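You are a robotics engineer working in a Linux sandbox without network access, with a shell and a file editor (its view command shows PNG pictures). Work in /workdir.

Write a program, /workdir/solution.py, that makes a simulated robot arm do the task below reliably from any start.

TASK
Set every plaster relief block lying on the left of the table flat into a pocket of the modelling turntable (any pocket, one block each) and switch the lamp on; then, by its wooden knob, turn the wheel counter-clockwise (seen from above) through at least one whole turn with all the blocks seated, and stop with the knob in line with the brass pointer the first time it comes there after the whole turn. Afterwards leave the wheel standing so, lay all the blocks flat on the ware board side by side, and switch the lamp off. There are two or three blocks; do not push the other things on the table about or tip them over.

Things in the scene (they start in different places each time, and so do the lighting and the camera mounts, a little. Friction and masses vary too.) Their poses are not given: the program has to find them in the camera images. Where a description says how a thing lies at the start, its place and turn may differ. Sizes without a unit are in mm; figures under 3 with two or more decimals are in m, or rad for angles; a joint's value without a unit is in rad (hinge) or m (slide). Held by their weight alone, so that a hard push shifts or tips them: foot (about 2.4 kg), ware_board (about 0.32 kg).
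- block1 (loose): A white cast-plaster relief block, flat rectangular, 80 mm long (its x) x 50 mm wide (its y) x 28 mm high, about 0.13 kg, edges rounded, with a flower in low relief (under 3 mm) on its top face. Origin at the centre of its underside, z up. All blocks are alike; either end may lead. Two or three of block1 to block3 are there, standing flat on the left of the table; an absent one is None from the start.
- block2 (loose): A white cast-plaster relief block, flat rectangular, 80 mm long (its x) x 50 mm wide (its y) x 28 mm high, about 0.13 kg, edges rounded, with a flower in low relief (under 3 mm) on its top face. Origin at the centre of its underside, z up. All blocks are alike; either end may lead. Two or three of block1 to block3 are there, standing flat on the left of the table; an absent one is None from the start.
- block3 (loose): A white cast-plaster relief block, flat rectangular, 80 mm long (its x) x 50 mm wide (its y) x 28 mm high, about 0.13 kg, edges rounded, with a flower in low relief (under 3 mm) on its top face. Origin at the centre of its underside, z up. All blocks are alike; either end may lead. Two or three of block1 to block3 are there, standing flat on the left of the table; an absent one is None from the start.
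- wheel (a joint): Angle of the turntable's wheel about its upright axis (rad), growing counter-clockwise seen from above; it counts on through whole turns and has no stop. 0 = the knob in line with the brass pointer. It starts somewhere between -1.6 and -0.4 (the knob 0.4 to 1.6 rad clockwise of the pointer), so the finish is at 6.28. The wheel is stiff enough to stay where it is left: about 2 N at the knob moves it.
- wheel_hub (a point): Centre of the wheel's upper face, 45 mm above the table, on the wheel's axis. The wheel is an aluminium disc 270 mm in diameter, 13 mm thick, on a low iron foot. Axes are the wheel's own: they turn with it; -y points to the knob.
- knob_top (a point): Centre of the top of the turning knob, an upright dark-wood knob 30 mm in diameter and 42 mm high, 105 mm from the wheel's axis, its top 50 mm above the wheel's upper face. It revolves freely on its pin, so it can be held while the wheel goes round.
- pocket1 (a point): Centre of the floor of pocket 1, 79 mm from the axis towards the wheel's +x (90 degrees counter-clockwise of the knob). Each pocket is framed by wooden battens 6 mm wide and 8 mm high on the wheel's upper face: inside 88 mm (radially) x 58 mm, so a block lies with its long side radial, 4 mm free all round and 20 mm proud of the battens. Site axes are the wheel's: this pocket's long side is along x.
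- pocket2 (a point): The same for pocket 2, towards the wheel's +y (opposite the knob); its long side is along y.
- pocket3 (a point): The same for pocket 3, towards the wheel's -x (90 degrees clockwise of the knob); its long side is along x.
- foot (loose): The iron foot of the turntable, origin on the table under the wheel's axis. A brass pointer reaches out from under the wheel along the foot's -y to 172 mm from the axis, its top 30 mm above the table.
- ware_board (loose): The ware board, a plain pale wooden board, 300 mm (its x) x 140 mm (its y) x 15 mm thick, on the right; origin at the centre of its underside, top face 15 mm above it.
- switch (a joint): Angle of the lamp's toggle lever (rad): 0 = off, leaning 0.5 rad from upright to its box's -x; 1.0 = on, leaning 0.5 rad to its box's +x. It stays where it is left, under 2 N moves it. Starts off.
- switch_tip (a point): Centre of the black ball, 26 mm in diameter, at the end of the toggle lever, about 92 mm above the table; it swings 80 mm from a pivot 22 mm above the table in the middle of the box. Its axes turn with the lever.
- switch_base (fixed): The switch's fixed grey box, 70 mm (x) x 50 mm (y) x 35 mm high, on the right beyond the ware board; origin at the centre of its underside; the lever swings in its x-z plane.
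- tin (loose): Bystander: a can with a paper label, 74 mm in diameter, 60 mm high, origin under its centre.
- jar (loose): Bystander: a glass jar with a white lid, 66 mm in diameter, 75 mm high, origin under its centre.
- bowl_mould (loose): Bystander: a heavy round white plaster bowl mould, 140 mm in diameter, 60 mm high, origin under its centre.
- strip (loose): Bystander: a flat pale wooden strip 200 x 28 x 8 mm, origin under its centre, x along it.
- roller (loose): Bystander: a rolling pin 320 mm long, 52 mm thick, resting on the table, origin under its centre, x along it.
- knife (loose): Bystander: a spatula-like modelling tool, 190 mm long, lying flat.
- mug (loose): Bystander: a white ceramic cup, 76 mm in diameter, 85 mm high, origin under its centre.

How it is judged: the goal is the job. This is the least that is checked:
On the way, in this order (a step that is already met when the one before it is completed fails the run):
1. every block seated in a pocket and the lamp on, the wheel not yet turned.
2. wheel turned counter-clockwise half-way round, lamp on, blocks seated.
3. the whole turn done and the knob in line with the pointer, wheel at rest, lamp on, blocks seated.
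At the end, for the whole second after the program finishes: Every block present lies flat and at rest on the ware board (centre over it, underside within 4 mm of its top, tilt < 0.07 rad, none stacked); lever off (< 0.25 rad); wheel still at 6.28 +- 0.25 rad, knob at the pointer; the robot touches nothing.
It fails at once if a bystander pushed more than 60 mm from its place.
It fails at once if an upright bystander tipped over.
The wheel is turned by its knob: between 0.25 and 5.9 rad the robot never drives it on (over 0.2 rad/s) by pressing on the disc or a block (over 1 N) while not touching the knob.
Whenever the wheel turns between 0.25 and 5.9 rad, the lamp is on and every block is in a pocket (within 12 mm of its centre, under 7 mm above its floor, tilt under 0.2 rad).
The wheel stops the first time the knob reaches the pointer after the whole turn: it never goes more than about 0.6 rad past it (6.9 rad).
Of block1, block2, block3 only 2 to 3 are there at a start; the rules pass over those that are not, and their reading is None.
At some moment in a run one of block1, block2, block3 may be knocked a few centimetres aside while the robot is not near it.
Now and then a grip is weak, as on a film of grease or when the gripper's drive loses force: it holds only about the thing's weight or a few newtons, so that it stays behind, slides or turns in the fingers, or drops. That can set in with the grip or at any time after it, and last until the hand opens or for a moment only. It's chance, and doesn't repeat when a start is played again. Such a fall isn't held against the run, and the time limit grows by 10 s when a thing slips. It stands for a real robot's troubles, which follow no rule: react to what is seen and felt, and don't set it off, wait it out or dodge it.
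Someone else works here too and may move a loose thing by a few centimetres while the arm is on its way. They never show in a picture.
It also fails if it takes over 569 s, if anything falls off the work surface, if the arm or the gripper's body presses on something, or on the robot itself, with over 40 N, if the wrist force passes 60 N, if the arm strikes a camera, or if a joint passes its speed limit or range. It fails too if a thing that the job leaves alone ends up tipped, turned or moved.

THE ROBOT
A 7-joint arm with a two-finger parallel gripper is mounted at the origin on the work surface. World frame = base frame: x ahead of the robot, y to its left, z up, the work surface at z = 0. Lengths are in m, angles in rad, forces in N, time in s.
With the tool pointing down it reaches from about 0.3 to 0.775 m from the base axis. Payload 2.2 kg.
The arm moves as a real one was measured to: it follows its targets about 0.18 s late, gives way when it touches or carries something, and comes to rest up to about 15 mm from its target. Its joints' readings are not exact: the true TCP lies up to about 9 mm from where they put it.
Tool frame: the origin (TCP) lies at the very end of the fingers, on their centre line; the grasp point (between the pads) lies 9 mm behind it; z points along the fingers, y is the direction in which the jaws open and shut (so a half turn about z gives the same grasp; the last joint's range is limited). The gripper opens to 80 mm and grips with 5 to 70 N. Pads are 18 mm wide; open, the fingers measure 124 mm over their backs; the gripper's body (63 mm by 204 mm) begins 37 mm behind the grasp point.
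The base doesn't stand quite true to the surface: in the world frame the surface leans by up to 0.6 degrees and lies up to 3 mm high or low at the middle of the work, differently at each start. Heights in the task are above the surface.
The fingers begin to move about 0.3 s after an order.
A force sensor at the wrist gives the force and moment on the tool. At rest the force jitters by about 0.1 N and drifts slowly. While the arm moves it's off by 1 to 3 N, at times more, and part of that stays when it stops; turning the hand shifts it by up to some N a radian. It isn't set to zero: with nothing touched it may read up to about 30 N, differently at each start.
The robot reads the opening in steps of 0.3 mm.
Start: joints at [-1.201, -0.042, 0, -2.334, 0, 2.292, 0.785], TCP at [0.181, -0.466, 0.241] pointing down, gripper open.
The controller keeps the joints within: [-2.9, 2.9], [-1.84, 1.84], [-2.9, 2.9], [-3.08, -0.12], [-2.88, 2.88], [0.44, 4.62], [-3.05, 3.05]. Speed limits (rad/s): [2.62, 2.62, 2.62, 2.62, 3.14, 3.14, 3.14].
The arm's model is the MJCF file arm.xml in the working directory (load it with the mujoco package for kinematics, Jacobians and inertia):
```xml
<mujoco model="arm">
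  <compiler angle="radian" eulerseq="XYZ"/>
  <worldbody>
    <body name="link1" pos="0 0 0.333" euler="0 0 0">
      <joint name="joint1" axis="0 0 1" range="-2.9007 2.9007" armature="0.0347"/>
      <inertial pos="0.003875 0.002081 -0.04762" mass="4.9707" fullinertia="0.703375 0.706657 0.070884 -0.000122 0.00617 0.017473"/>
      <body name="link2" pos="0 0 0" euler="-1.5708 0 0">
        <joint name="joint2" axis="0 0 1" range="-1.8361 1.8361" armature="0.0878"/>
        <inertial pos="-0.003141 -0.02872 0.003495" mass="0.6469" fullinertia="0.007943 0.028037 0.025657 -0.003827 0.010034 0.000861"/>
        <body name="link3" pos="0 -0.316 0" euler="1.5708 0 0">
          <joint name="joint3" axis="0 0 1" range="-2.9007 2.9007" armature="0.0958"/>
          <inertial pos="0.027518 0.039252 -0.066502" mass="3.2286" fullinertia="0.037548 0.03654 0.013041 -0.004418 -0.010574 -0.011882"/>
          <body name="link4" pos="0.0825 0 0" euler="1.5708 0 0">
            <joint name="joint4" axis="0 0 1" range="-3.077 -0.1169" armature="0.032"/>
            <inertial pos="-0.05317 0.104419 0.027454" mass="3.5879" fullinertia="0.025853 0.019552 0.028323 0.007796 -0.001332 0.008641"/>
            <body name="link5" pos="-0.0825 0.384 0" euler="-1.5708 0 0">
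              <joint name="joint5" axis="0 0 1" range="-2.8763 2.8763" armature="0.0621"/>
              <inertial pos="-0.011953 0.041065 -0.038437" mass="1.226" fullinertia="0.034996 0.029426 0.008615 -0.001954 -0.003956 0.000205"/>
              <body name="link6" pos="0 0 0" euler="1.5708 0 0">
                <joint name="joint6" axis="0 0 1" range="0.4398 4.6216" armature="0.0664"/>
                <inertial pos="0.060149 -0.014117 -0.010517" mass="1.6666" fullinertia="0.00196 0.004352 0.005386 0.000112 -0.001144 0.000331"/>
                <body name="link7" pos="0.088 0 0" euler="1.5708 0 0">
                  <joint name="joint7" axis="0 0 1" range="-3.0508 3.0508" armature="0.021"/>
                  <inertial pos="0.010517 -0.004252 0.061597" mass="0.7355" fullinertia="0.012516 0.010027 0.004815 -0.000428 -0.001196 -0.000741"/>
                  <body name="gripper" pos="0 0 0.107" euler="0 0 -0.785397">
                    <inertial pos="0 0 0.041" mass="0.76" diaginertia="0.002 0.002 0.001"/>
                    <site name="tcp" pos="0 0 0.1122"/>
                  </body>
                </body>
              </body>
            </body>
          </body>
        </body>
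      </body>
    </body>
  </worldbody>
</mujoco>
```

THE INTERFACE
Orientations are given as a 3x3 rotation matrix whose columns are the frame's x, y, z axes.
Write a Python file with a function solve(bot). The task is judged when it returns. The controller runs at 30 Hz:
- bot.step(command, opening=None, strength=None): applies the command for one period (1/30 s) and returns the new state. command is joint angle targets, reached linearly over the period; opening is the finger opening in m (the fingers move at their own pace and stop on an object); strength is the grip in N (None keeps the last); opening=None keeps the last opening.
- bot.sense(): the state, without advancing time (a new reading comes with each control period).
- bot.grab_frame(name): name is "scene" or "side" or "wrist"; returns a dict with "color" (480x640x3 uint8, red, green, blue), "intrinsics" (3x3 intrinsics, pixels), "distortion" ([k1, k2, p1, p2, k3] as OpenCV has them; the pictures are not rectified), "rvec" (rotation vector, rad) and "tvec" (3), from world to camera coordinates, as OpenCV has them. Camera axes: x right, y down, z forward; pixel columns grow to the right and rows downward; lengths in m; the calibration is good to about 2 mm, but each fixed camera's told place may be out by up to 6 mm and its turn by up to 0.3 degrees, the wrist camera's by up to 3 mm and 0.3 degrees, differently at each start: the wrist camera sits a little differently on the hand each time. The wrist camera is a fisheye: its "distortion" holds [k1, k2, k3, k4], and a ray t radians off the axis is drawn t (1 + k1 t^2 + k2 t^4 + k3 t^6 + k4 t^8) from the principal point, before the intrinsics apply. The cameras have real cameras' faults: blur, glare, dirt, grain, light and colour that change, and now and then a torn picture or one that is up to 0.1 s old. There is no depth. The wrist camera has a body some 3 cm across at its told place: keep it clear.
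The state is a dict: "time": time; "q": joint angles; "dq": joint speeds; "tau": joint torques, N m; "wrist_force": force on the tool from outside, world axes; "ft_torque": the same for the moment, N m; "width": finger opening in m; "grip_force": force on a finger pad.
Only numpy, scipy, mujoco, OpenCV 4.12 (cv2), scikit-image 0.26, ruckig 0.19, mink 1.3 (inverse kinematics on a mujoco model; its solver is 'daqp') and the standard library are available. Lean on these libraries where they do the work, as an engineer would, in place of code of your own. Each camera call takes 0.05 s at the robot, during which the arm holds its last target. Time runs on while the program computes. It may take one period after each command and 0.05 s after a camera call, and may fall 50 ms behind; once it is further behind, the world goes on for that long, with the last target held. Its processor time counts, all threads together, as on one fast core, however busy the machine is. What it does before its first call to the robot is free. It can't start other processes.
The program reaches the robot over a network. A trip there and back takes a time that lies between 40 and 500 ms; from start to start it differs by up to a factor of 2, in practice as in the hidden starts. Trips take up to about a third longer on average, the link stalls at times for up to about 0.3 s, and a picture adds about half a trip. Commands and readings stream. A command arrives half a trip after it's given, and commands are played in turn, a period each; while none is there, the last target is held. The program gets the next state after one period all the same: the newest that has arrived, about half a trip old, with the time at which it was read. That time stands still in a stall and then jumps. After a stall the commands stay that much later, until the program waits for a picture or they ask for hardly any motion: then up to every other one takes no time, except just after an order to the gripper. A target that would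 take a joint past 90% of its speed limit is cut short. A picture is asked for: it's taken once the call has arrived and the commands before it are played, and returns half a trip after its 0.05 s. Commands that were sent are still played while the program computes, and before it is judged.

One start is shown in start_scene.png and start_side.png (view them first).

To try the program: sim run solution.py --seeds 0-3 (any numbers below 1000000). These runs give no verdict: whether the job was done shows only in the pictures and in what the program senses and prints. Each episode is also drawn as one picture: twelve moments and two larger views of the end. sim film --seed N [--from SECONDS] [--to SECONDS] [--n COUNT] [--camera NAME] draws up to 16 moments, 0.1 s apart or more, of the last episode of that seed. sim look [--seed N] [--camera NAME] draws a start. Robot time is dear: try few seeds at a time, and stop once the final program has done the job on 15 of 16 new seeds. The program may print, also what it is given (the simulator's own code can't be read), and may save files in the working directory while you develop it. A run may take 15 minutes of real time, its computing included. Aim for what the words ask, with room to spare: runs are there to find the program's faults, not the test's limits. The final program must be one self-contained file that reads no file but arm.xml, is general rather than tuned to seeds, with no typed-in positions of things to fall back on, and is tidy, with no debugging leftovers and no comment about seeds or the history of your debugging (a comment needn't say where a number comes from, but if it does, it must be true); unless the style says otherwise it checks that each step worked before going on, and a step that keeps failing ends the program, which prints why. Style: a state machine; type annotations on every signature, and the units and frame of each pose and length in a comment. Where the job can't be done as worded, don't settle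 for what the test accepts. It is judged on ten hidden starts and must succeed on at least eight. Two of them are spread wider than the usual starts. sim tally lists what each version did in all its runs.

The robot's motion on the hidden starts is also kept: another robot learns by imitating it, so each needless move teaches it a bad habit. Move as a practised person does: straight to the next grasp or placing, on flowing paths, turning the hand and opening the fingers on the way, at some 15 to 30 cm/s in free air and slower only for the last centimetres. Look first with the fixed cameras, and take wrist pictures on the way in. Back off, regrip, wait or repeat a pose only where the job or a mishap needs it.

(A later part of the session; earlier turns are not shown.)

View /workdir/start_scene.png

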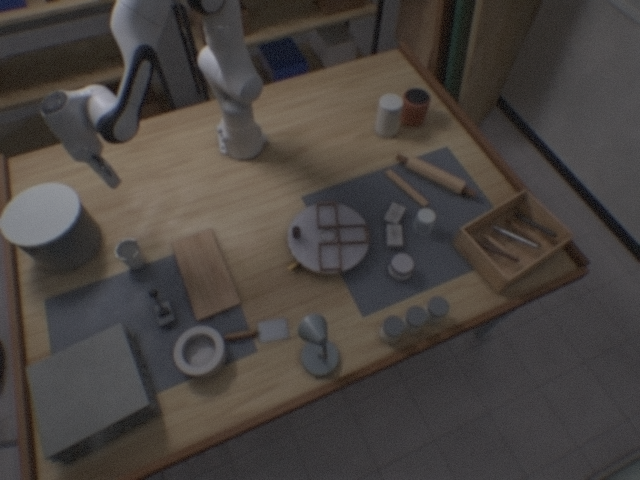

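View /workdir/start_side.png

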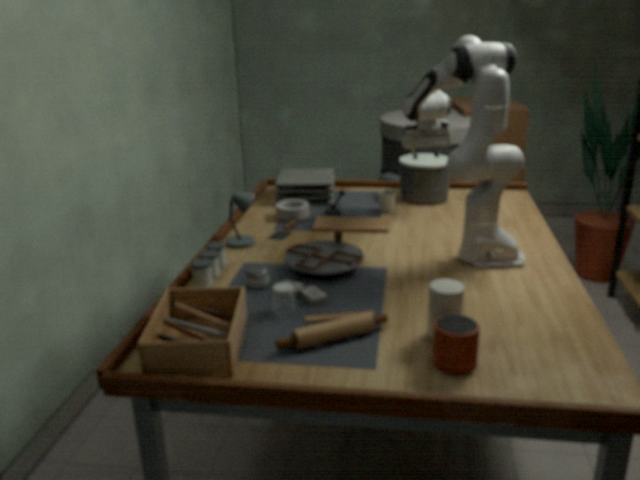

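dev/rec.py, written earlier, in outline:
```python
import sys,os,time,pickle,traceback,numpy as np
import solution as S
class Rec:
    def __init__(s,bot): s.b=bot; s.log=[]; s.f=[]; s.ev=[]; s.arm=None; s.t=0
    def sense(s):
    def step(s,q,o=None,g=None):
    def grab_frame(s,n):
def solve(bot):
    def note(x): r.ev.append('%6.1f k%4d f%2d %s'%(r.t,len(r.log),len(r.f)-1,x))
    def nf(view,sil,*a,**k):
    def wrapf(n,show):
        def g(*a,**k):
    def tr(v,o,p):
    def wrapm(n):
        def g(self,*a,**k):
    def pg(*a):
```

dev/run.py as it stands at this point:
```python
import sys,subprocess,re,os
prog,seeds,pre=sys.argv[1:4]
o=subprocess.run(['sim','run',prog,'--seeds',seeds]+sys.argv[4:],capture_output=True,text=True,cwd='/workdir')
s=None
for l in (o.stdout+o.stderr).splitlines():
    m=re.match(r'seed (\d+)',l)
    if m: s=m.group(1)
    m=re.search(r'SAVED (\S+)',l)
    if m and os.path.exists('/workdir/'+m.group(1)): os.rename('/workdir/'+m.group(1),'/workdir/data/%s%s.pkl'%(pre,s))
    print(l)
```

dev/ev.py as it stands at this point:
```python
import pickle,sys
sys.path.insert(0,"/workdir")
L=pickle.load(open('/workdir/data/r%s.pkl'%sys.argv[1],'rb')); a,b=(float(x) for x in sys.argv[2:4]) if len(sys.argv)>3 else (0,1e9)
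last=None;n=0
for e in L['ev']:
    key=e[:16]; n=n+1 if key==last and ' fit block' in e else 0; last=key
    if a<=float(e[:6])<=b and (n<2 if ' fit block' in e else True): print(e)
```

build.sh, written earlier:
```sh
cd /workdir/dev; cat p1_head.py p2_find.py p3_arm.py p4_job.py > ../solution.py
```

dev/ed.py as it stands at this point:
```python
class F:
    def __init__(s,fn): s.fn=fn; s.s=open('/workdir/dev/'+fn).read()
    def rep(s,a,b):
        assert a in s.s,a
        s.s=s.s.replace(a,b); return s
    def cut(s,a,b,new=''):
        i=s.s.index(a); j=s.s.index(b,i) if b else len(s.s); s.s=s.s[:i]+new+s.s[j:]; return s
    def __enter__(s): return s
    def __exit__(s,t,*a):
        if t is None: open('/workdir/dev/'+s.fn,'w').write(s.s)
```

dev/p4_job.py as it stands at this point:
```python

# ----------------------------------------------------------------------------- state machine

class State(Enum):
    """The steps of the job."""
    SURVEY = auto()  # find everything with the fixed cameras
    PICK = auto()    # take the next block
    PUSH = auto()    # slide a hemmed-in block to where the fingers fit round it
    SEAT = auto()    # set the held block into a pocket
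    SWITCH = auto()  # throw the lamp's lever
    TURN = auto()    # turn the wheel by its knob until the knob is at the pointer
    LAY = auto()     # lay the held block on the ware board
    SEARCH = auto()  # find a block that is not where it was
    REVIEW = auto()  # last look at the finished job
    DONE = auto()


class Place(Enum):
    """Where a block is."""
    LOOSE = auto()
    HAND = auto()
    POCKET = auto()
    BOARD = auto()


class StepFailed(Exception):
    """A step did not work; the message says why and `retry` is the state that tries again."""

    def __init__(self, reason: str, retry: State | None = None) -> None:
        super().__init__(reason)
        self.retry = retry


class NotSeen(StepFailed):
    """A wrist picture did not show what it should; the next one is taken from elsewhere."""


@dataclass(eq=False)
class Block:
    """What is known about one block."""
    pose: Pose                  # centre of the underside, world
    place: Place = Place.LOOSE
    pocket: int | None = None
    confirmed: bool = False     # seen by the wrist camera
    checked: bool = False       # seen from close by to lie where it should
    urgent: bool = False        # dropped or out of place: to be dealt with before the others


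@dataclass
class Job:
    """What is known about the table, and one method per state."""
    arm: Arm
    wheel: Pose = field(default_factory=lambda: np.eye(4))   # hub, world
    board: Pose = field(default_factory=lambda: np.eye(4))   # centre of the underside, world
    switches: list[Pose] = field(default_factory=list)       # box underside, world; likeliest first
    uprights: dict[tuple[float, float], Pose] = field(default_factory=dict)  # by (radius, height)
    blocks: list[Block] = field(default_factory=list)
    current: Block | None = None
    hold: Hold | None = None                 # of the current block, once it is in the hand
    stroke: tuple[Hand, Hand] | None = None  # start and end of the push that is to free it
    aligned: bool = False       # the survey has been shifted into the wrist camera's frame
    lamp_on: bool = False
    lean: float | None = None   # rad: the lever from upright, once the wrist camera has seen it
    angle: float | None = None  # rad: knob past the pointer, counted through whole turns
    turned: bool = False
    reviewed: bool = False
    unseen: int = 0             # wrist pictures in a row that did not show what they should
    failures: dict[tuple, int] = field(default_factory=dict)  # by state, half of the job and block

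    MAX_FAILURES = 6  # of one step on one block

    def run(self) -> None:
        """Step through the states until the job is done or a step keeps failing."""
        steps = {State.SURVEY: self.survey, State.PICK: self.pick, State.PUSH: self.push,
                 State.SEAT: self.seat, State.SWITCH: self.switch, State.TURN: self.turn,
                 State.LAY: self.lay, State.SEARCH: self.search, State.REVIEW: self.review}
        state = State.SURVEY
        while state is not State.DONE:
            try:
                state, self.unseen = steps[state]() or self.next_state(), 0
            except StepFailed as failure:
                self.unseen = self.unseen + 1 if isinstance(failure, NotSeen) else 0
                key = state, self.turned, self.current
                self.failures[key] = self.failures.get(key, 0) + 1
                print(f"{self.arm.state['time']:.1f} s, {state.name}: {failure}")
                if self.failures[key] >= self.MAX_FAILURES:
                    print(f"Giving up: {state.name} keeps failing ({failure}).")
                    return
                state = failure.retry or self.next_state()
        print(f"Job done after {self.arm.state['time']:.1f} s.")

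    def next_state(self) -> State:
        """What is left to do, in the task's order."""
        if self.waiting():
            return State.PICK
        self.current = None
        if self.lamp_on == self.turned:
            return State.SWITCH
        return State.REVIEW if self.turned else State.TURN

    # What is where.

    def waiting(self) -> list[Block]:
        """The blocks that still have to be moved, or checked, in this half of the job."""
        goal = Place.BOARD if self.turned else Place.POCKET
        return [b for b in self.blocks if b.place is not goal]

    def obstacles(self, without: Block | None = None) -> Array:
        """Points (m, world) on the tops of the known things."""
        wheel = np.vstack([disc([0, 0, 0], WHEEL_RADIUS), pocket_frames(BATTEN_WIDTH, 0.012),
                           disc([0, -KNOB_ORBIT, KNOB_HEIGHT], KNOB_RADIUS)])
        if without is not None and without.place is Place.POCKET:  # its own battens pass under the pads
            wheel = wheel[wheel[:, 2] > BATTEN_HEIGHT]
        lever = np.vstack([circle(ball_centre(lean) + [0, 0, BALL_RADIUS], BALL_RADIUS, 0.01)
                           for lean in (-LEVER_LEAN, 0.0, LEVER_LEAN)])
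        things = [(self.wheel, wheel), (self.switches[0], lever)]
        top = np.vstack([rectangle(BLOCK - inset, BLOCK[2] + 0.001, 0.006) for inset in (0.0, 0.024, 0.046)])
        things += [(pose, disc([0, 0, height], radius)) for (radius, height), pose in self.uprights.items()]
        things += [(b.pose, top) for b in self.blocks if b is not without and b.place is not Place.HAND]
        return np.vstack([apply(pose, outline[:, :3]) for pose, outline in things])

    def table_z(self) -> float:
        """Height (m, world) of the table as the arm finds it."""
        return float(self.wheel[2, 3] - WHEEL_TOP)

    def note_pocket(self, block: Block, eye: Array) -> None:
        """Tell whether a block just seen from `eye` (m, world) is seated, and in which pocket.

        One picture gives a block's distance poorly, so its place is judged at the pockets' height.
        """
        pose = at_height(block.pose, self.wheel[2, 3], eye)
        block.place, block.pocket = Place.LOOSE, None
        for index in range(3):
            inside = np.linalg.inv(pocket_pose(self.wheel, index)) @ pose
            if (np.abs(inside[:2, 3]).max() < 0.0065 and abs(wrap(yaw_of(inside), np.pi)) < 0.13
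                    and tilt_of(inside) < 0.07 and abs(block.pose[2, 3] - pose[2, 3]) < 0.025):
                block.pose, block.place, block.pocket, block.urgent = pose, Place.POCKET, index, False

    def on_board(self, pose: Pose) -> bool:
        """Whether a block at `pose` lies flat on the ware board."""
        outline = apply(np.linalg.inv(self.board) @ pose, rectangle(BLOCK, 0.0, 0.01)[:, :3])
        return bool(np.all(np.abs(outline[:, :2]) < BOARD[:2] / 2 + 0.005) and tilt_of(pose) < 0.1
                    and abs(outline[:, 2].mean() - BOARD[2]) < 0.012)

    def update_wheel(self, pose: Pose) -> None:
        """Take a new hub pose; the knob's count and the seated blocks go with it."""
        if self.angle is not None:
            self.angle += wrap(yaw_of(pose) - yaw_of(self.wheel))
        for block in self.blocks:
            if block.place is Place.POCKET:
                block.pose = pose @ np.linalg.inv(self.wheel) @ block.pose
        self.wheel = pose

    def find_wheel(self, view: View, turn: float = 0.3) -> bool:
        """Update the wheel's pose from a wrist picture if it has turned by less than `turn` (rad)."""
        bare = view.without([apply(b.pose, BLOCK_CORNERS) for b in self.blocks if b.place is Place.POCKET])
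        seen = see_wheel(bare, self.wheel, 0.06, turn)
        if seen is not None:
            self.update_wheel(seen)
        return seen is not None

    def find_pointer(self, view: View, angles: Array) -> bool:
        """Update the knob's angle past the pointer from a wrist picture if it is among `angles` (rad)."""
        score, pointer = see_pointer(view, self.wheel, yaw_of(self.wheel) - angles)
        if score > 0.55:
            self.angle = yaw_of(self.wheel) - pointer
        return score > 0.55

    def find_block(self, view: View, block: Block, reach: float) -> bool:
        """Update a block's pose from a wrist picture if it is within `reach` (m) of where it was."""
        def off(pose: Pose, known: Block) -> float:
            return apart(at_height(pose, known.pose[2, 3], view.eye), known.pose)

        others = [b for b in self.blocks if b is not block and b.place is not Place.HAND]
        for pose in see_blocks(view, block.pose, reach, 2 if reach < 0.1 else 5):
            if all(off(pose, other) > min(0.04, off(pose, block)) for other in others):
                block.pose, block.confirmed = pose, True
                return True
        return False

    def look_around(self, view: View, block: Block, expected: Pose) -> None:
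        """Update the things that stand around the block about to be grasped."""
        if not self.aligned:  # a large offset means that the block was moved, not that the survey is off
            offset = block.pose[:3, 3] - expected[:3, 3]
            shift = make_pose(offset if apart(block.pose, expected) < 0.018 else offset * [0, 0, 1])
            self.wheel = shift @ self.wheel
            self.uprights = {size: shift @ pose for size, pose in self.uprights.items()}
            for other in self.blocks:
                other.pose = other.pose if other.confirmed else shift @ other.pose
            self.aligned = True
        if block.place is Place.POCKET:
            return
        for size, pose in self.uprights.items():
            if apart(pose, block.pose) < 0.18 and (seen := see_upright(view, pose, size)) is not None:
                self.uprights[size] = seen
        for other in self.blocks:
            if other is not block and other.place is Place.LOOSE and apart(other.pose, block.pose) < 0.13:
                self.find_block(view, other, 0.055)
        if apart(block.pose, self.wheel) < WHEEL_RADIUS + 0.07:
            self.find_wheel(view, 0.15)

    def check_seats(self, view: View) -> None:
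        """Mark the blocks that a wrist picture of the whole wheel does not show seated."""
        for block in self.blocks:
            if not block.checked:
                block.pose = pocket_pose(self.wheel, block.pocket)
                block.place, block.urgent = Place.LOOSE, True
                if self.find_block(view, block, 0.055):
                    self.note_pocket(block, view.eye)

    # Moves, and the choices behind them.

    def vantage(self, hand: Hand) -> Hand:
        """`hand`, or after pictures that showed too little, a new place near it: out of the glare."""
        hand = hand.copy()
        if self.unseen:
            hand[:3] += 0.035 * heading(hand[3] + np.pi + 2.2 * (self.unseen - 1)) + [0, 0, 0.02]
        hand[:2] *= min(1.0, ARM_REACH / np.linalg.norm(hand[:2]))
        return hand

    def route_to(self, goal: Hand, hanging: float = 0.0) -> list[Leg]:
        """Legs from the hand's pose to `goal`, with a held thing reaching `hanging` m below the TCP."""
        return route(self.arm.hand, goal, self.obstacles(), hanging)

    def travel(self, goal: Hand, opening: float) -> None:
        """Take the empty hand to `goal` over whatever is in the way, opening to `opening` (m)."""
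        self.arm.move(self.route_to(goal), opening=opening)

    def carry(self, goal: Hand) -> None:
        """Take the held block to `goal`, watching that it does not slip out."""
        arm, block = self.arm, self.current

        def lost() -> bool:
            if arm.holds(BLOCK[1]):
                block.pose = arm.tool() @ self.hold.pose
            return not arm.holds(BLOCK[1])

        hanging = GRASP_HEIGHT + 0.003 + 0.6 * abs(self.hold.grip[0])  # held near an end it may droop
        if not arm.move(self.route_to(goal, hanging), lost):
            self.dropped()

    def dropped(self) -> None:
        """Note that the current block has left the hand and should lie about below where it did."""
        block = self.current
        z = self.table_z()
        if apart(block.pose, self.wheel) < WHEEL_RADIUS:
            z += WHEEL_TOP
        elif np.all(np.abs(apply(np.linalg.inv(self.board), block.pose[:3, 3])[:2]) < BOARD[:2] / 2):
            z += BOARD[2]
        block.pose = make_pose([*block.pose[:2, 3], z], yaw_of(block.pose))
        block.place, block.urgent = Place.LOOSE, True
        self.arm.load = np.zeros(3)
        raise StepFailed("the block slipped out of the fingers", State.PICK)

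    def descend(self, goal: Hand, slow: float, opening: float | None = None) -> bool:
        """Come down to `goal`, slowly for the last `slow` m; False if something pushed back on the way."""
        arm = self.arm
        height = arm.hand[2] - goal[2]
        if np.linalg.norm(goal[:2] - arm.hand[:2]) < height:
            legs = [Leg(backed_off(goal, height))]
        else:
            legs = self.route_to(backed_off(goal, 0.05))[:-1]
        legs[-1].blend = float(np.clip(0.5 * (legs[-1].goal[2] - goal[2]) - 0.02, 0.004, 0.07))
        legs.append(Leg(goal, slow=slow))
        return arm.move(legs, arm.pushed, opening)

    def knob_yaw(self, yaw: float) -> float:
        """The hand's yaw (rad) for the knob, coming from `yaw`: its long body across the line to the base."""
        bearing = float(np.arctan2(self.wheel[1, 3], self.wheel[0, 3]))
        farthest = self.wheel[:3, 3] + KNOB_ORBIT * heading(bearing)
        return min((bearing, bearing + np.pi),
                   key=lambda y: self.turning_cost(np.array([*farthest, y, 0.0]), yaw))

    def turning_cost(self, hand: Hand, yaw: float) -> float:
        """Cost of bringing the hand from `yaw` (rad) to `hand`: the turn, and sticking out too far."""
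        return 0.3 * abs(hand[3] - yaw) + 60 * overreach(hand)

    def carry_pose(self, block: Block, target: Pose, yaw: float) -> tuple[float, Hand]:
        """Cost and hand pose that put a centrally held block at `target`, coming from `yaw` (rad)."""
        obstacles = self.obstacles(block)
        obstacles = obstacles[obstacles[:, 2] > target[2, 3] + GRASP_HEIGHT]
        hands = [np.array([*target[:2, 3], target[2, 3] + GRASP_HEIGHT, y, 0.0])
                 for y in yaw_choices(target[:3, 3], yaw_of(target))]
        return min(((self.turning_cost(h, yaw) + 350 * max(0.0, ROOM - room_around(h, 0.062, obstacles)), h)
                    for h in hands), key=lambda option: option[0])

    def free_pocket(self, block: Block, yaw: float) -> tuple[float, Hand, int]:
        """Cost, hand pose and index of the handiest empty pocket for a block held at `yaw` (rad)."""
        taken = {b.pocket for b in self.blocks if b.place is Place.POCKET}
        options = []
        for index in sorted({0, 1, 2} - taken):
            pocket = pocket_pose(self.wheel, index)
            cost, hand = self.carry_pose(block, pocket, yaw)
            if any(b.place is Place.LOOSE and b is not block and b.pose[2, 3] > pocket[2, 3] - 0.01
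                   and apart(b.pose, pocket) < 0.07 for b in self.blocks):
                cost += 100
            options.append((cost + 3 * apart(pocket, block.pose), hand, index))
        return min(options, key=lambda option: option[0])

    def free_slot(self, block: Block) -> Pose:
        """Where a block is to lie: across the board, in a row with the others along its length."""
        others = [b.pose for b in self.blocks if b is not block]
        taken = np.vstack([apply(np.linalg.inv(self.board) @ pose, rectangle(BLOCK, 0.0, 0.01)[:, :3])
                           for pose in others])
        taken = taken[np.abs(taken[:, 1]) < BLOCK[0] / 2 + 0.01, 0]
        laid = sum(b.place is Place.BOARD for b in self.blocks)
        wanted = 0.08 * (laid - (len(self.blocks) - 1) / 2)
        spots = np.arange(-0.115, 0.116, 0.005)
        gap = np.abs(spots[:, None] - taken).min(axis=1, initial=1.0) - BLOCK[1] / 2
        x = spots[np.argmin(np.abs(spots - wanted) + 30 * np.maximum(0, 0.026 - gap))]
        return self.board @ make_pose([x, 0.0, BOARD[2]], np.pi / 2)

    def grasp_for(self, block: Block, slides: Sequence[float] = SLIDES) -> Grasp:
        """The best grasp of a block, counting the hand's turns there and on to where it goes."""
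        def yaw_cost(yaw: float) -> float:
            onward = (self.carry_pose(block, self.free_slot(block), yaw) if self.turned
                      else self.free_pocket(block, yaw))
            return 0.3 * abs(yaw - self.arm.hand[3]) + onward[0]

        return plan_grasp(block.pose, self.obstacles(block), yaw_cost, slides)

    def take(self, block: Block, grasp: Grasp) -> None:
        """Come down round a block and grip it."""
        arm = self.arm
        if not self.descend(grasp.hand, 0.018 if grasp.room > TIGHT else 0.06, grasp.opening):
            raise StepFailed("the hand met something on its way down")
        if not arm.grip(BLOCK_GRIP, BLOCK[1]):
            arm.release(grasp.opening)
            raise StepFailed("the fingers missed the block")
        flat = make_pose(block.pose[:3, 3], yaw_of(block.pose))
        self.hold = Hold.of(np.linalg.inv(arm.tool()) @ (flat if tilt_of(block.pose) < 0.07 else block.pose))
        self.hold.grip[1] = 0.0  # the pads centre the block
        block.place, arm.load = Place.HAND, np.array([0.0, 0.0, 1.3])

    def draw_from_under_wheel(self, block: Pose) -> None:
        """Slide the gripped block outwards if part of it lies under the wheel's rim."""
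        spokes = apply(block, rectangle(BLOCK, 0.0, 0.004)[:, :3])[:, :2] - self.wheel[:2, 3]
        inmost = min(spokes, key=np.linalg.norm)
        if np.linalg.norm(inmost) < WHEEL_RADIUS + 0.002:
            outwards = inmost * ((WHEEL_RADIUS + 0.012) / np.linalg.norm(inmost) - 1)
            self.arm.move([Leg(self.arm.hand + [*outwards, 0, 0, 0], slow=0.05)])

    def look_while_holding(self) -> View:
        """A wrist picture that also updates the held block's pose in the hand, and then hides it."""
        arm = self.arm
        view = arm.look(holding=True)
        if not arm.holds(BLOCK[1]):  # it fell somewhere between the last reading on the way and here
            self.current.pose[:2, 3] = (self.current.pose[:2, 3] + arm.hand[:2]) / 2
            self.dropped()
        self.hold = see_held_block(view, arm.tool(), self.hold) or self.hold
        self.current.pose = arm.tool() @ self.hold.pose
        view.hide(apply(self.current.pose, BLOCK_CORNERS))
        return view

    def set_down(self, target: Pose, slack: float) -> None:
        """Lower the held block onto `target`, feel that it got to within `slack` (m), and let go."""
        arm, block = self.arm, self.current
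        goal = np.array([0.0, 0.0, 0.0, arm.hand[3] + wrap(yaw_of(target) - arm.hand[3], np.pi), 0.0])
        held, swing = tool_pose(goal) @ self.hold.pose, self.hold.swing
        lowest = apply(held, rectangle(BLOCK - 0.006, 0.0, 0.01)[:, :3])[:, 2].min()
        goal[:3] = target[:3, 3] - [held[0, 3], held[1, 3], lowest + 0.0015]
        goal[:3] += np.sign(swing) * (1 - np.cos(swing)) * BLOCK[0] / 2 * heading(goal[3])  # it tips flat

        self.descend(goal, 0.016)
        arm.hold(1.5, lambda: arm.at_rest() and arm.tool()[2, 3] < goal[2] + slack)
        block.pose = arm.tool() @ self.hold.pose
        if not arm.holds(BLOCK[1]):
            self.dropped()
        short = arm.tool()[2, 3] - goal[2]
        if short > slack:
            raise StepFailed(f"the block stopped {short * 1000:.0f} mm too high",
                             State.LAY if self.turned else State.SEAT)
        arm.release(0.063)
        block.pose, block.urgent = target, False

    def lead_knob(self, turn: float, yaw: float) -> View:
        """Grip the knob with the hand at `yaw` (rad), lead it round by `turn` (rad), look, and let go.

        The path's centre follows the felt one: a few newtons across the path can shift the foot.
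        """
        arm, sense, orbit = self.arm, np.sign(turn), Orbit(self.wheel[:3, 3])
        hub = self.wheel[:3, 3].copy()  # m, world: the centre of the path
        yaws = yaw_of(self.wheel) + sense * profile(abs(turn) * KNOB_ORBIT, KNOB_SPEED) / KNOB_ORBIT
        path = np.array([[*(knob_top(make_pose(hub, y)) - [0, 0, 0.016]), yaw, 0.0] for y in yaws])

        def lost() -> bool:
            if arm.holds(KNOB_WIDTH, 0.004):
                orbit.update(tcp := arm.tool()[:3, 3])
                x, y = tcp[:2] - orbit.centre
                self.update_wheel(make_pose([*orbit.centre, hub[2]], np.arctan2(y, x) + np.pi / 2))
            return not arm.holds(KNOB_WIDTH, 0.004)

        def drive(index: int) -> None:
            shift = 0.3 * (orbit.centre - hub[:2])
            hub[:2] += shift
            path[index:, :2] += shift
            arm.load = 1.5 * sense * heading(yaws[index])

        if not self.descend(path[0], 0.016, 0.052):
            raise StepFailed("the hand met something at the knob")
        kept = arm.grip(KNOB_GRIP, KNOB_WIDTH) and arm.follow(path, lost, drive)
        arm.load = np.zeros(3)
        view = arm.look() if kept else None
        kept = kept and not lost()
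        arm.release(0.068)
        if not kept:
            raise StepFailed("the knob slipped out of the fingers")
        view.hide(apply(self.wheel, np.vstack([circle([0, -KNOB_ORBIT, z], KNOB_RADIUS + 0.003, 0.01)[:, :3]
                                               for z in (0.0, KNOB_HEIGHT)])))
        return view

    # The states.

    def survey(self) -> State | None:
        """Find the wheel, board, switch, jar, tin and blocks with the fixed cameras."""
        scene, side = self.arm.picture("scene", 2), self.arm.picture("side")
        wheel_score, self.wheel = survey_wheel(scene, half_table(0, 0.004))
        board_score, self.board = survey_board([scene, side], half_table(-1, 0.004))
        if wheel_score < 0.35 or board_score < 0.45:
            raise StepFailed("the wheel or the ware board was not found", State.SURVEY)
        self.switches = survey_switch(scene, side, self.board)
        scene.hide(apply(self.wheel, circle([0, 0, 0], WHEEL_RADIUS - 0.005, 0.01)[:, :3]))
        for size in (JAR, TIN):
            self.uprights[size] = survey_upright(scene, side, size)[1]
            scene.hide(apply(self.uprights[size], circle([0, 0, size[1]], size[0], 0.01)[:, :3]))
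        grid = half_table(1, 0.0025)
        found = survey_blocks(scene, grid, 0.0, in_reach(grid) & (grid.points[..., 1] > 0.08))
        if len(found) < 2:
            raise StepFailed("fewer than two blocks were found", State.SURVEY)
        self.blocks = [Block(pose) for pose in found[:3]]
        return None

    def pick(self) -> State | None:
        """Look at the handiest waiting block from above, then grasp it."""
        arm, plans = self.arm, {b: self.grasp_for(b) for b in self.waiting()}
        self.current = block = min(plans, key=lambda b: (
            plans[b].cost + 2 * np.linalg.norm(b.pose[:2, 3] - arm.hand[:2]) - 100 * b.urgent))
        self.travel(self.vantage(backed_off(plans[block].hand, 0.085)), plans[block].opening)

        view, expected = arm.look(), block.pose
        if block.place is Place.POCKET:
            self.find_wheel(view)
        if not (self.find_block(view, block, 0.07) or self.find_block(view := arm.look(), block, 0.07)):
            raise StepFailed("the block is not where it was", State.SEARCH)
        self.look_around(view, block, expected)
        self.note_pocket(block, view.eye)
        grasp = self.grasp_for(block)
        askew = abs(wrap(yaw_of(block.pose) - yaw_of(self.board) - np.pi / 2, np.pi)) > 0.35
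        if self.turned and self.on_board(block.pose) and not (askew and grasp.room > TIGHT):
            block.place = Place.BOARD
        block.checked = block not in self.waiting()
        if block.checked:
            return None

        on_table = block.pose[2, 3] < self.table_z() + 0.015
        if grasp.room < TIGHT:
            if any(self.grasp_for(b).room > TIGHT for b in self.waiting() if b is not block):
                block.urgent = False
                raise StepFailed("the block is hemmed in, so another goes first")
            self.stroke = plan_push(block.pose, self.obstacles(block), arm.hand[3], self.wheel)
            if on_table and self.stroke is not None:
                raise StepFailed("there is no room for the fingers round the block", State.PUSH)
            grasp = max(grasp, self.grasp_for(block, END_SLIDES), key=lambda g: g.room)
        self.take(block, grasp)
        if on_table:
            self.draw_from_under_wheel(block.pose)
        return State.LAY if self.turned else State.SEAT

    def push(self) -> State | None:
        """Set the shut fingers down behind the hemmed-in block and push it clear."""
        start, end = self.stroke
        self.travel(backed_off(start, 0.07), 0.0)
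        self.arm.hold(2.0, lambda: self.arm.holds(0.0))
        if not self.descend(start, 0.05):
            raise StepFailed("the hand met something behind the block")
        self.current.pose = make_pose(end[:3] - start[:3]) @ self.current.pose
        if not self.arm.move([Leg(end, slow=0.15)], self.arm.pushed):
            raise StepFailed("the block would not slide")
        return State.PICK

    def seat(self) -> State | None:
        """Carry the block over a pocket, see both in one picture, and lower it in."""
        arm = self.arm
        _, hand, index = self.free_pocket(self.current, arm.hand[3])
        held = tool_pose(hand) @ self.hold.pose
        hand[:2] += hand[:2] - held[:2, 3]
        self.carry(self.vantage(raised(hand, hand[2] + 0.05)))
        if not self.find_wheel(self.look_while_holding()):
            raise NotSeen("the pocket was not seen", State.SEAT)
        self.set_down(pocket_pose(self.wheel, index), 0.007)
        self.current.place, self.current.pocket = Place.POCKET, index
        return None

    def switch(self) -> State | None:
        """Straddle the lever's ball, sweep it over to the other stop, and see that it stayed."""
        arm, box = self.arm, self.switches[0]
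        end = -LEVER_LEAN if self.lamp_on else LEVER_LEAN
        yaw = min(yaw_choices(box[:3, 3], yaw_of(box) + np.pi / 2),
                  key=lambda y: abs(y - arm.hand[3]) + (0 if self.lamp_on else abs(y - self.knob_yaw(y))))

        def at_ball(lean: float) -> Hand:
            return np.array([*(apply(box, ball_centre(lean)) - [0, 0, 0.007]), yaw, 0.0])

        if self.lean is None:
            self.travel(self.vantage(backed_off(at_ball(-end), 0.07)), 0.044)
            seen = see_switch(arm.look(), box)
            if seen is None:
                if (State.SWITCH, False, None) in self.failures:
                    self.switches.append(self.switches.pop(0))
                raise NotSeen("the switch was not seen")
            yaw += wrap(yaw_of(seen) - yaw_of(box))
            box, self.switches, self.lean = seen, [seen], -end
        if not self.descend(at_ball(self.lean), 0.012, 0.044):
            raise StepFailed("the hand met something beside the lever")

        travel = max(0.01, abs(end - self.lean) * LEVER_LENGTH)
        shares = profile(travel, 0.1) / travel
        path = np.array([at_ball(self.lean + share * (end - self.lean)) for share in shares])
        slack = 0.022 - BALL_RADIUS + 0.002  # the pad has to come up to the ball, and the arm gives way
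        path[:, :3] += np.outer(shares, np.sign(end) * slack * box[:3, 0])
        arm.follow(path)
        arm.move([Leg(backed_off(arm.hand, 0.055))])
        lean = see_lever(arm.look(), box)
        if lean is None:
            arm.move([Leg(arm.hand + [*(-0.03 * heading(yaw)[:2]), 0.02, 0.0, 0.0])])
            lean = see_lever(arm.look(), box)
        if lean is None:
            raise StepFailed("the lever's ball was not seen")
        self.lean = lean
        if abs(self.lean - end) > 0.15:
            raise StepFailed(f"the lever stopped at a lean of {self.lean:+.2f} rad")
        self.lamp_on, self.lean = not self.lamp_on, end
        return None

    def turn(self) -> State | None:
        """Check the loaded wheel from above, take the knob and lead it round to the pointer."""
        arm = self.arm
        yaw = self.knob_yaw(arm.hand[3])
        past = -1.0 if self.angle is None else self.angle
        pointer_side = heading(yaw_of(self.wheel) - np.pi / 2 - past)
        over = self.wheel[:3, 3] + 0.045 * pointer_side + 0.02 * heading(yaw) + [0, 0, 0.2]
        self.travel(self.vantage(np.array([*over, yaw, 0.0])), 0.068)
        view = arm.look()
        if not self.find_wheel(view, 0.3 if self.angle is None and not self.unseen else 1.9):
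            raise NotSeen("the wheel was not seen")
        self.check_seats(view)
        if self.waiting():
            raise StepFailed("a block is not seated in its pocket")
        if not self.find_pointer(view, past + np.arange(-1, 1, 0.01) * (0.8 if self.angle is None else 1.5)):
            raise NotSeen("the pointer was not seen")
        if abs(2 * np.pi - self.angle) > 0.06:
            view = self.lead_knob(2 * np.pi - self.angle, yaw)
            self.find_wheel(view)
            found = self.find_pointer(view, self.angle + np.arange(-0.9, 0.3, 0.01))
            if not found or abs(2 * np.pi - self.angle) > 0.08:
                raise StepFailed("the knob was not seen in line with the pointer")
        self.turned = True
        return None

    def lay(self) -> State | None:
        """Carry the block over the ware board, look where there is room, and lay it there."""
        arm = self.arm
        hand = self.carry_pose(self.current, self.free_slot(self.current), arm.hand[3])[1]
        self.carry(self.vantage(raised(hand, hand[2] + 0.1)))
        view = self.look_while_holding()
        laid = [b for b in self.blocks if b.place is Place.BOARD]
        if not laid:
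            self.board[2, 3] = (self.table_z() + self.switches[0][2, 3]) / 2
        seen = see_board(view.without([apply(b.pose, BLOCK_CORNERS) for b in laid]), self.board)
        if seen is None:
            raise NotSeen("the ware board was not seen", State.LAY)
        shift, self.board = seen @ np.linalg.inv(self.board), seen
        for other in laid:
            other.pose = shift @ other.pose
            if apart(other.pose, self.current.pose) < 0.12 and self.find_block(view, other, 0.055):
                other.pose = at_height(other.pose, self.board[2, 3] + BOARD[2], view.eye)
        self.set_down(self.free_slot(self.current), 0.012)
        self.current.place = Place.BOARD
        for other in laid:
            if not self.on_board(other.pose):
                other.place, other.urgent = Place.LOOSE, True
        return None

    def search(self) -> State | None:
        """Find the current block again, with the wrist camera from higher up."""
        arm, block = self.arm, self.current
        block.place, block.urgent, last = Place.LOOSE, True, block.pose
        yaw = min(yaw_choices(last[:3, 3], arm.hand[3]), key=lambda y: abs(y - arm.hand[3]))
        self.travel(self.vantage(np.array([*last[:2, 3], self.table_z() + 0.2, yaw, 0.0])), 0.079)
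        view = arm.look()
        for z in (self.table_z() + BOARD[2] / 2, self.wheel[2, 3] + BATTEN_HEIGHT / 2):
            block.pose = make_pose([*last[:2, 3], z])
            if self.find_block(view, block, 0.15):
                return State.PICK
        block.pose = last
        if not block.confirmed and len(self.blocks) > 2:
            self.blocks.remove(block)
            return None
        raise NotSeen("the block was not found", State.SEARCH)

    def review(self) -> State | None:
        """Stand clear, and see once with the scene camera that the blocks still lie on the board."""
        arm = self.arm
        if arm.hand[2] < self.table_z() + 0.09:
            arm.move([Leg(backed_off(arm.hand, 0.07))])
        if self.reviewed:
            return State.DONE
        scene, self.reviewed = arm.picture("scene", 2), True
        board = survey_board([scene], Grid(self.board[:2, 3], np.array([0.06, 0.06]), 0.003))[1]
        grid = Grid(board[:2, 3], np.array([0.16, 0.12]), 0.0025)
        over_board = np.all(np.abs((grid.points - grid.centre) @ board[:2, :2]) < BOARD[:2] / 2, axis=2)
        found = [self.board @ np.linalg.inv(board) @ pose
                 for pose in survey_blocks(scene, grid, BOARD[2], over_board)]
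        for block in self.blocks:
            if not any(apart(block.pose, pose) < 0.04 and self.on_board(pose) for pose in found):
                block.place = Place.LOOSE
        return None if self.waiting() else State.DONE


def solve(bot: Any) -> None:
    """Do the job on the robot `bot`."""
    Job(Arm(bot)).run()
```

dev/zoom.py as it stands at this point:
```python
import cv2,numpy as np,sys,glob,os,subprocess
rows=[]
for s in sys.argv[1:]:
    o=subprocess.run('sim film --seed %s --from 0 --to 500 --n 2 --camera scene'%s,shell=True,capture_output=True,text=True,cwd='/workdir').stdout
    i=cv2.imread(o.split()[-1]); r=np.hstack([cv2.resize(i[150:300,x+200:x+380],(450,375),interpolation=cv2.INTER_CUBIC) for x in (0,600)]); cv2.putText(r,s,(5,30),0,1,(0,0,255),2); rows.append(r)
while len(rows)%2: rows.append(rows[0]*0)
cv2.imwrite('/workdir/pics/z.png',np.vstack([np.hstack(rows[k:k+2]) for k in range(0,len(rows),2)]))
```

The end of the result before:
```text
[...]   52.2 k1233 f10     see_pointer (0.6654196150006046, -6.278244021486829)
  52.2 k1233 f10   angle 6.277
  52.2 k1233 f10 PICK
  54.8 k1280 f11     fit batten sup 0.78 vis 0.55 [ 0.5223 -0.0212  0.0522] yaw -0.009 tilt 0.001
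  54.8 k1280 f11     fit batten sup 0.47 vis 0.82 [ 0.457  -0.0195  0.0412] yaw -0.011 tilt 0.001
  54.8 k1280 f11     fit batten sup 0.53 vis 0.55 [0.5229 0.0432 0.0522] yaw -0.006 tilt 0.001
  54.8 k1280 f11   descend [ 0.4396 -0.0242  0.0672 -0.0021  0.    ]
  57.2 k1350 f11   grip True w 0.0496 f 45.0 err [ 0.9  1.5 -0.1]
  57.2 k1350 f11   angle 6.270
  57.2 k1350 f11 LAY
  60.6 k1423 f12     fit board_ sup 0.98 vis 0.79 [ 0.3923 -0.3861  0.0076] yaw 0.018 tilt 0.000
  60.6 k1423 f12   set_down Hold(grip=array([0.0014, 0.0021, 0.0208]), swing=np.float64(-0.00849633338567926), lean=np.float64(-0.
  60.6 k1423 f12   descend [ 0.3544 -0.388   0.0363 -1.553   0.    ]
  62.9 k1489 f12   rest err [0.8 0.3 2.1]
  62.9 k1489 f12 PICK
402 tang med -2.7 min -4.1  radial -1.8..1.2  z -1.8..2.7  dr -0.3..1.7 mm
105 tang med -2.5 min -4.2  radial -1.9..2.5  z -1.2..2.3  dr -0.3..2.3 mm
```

```bash
cd /workdir/dev; sed -i 's/score > 0.55:/score > 0.38:/; s/return score > 0.55$/return score > 0.38/' p4_job.py; python - <<'EOF'
from ed import F
with F('p4_job.py') as f:
    f.rep('''        if score > 0.38:
            self.angle = yaw_of(self.wheel) - pointer
        return score > 0.38
''','''        if found := score > 0.38:
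            self.angle = yaw_of(self.wheel) - pointer
        return found
''')
EOF
sh build.sh; cat > inj2.py <<'EOF'
import sys; sys.path.insert(0,'/workdir/dev'); sys.path.insert(0,'/workdir')
import rec, solution as S
def solve(bot):
    lk,up=S.Job.lead_knob,S.Orbit.update; S.KNOB_SPEED=0.13; S.Orbit.update=lambda s,p:None
    def once(self,*a):
        try: return lk(self,*a)
        finally: S.KNOB_SPEED=0.10; S.Orbit.update=up
    S.Job.lead_knob=once; rec.solve(bot)
EOF
python run.py dev/inj2.py 402 r | grep -v 'drawn\|SAVED'; python ev.py 402 40 72 | grep -v "fit block"| cut -c1-130; cd ..; sed -i 's/i\[150:300,x+200:x+380\]/i[150:317,x+175:x+375]/' dev/zoom.py; python dev/zoom.py 402 105
```

View /workdir/pics/z.png

```text
seed 402: ran (88.66 s, 2.5 s of it while the program computed)
  peaks (forces smoothed over 0.04 s; joint_speed as a share of its limit): {'wrist_N': 9.51, 'joint_speed': 0.71}; upsets: ['block1 was moved 20 mm at 5.6 s']
  printed:
    47.0 s, TURN: the knob was not seen in line with the pointer
    Job done after 85.5 s.
1 run
  47.0 k1115 f10     fit batten sup 0.96 vis 0.27 [0.6043 0.0169 0.0506] yaw -0.409 tilt 0.000
  47.0 k1115 f10     fit batten sup 0.48 vis 0.30 [0.5459 0.0419 0.051 ] yaw -0.409 tilt 0.000
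  47.0 k1115 f10     fit batten sup 0.29 vis 0.43 [ 0.5898 -0.0162  0.05  ] yaw -0.405 tilt 0.000
  47.0 k1115 f10     see_pointer (0.1514625328305555, -6.233732687550014)
  47.0 k1115 f10 !! 47.0 s, TURN: the knob was not seen in line with the pointer
  47.0 k1115 f10 TURN
  50.9 k1206 f11     fit batten sup 0.97 vis 0.81 [0.6057 0.0144 0.0522] yaw -0.410 tilt 0.001
  50.9 k1206 f11     fit batten sup 0.38 vis 0.91 [ 0.5792 -0.0442  0.0542] yaw -0.411 tilt 0.000
  50.9 k1206 f11     fit batten sup 0.46 vis 0.83 [0.6294 0.0723 0.0552] yaw -1.980 tilt 0.000
  50.9 k1206 f11     see_pointer (0.47309941410684186, -5.674668922818552)
  50.9 k1206 f11   descend [ 0.5638 -0.0819  0.0862  3.1696  0.    ]
  53.9 k1286 f11   grip True w 0.0290 f 25.0 err [-0.2  2.  -1.7]
  56.6 k1345 f12     fit batten sup 0.39 vis 0.47 [ 0.6423 -0.0361  0.0495] yaw 0.642 tilt 0.000
  56.6 k1345 f12     fit batten sup 0.94 vis 0.20 [0.6032 0.0165 0.0497] yaw 0.622 tilt 0.000
  56.6 k1345 f12     fit batten sup 0.21 vis 0.44 [ 0.6511 -0.0309  0.057 ] yaw 0.613 tilt 0.000
  56.6 k1345 f12     see_pointer (0.48605118881756526, -5.664668922818553)
  56.6 k1345 f12   angle 6.286
  56.6 k1345 f12 PICK
  59.2 k1398 f13     fit batten sup 0.92 vis 0.63 [0.6033 0.0173 0.0519] yaw 0.612 tilt 0.002
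  59.2 k1398 f13     fit batten sup 0.39 vis 0.84 [0.5672 0.0684 0.0493] yaw 0.608 tilt 0.001
  59.2 k1398 f13     fit batten sup 0.45 vis 0.77 [ 0.5498 -0.0179  0.0537] yaw 0.606 tilt 0.000
  59.2 k1398 f13   descend [0.557  0.086  0.0669 2.1883 0.    ]
  61.6 k1466 f13   grip True w 0.0496 f 45.0 err [ 0.1  1.4 -1.5]
  61.6 k1466 f13   angle 6.277
  61.6 k1466 f13 LAY
  65.1 k1549 f14     fit board_ sup 0.98 vis 0.64 [ 0.4269 -0.3247  0.0074] yaw -0.047 tilt 0.001
  65.1 k1549 f14   set_down Hold(grip=array([ 0.0007, -0.0004,  0.0217]), swing=np.float64(-0.008046608443893146), lean=np.float64
  65.1 k1549 f14   descend [ 0.3873 -0.3223  0.0369  1.5234  0.    ]
  67.5 k1613 f14   rest err [0.7 0.5 0.1]
  67.5 k1613 f14 PICK
  70.7 k1684 f15     fit batten sup 0.96 vis 0.69 [0.6049 0.0161 0.0489] yaw 0.614 tilt 0.001
  70.7 k1684 f15     fit batten sup 0.49 vis 0.82 [ 0.5525 -0.021   0.0496] yaw 0.608 tilt 0.001
  70.7 k1684 f15     fit batten sup 0.74 vis 0.42 [0.6571 0.0535 0.0485] yaw 0.620 tilt 0.000
  70.7 k1684 f15   descend [ 0.5411 -0.03    0.0639  0.5683  0.    ]
```

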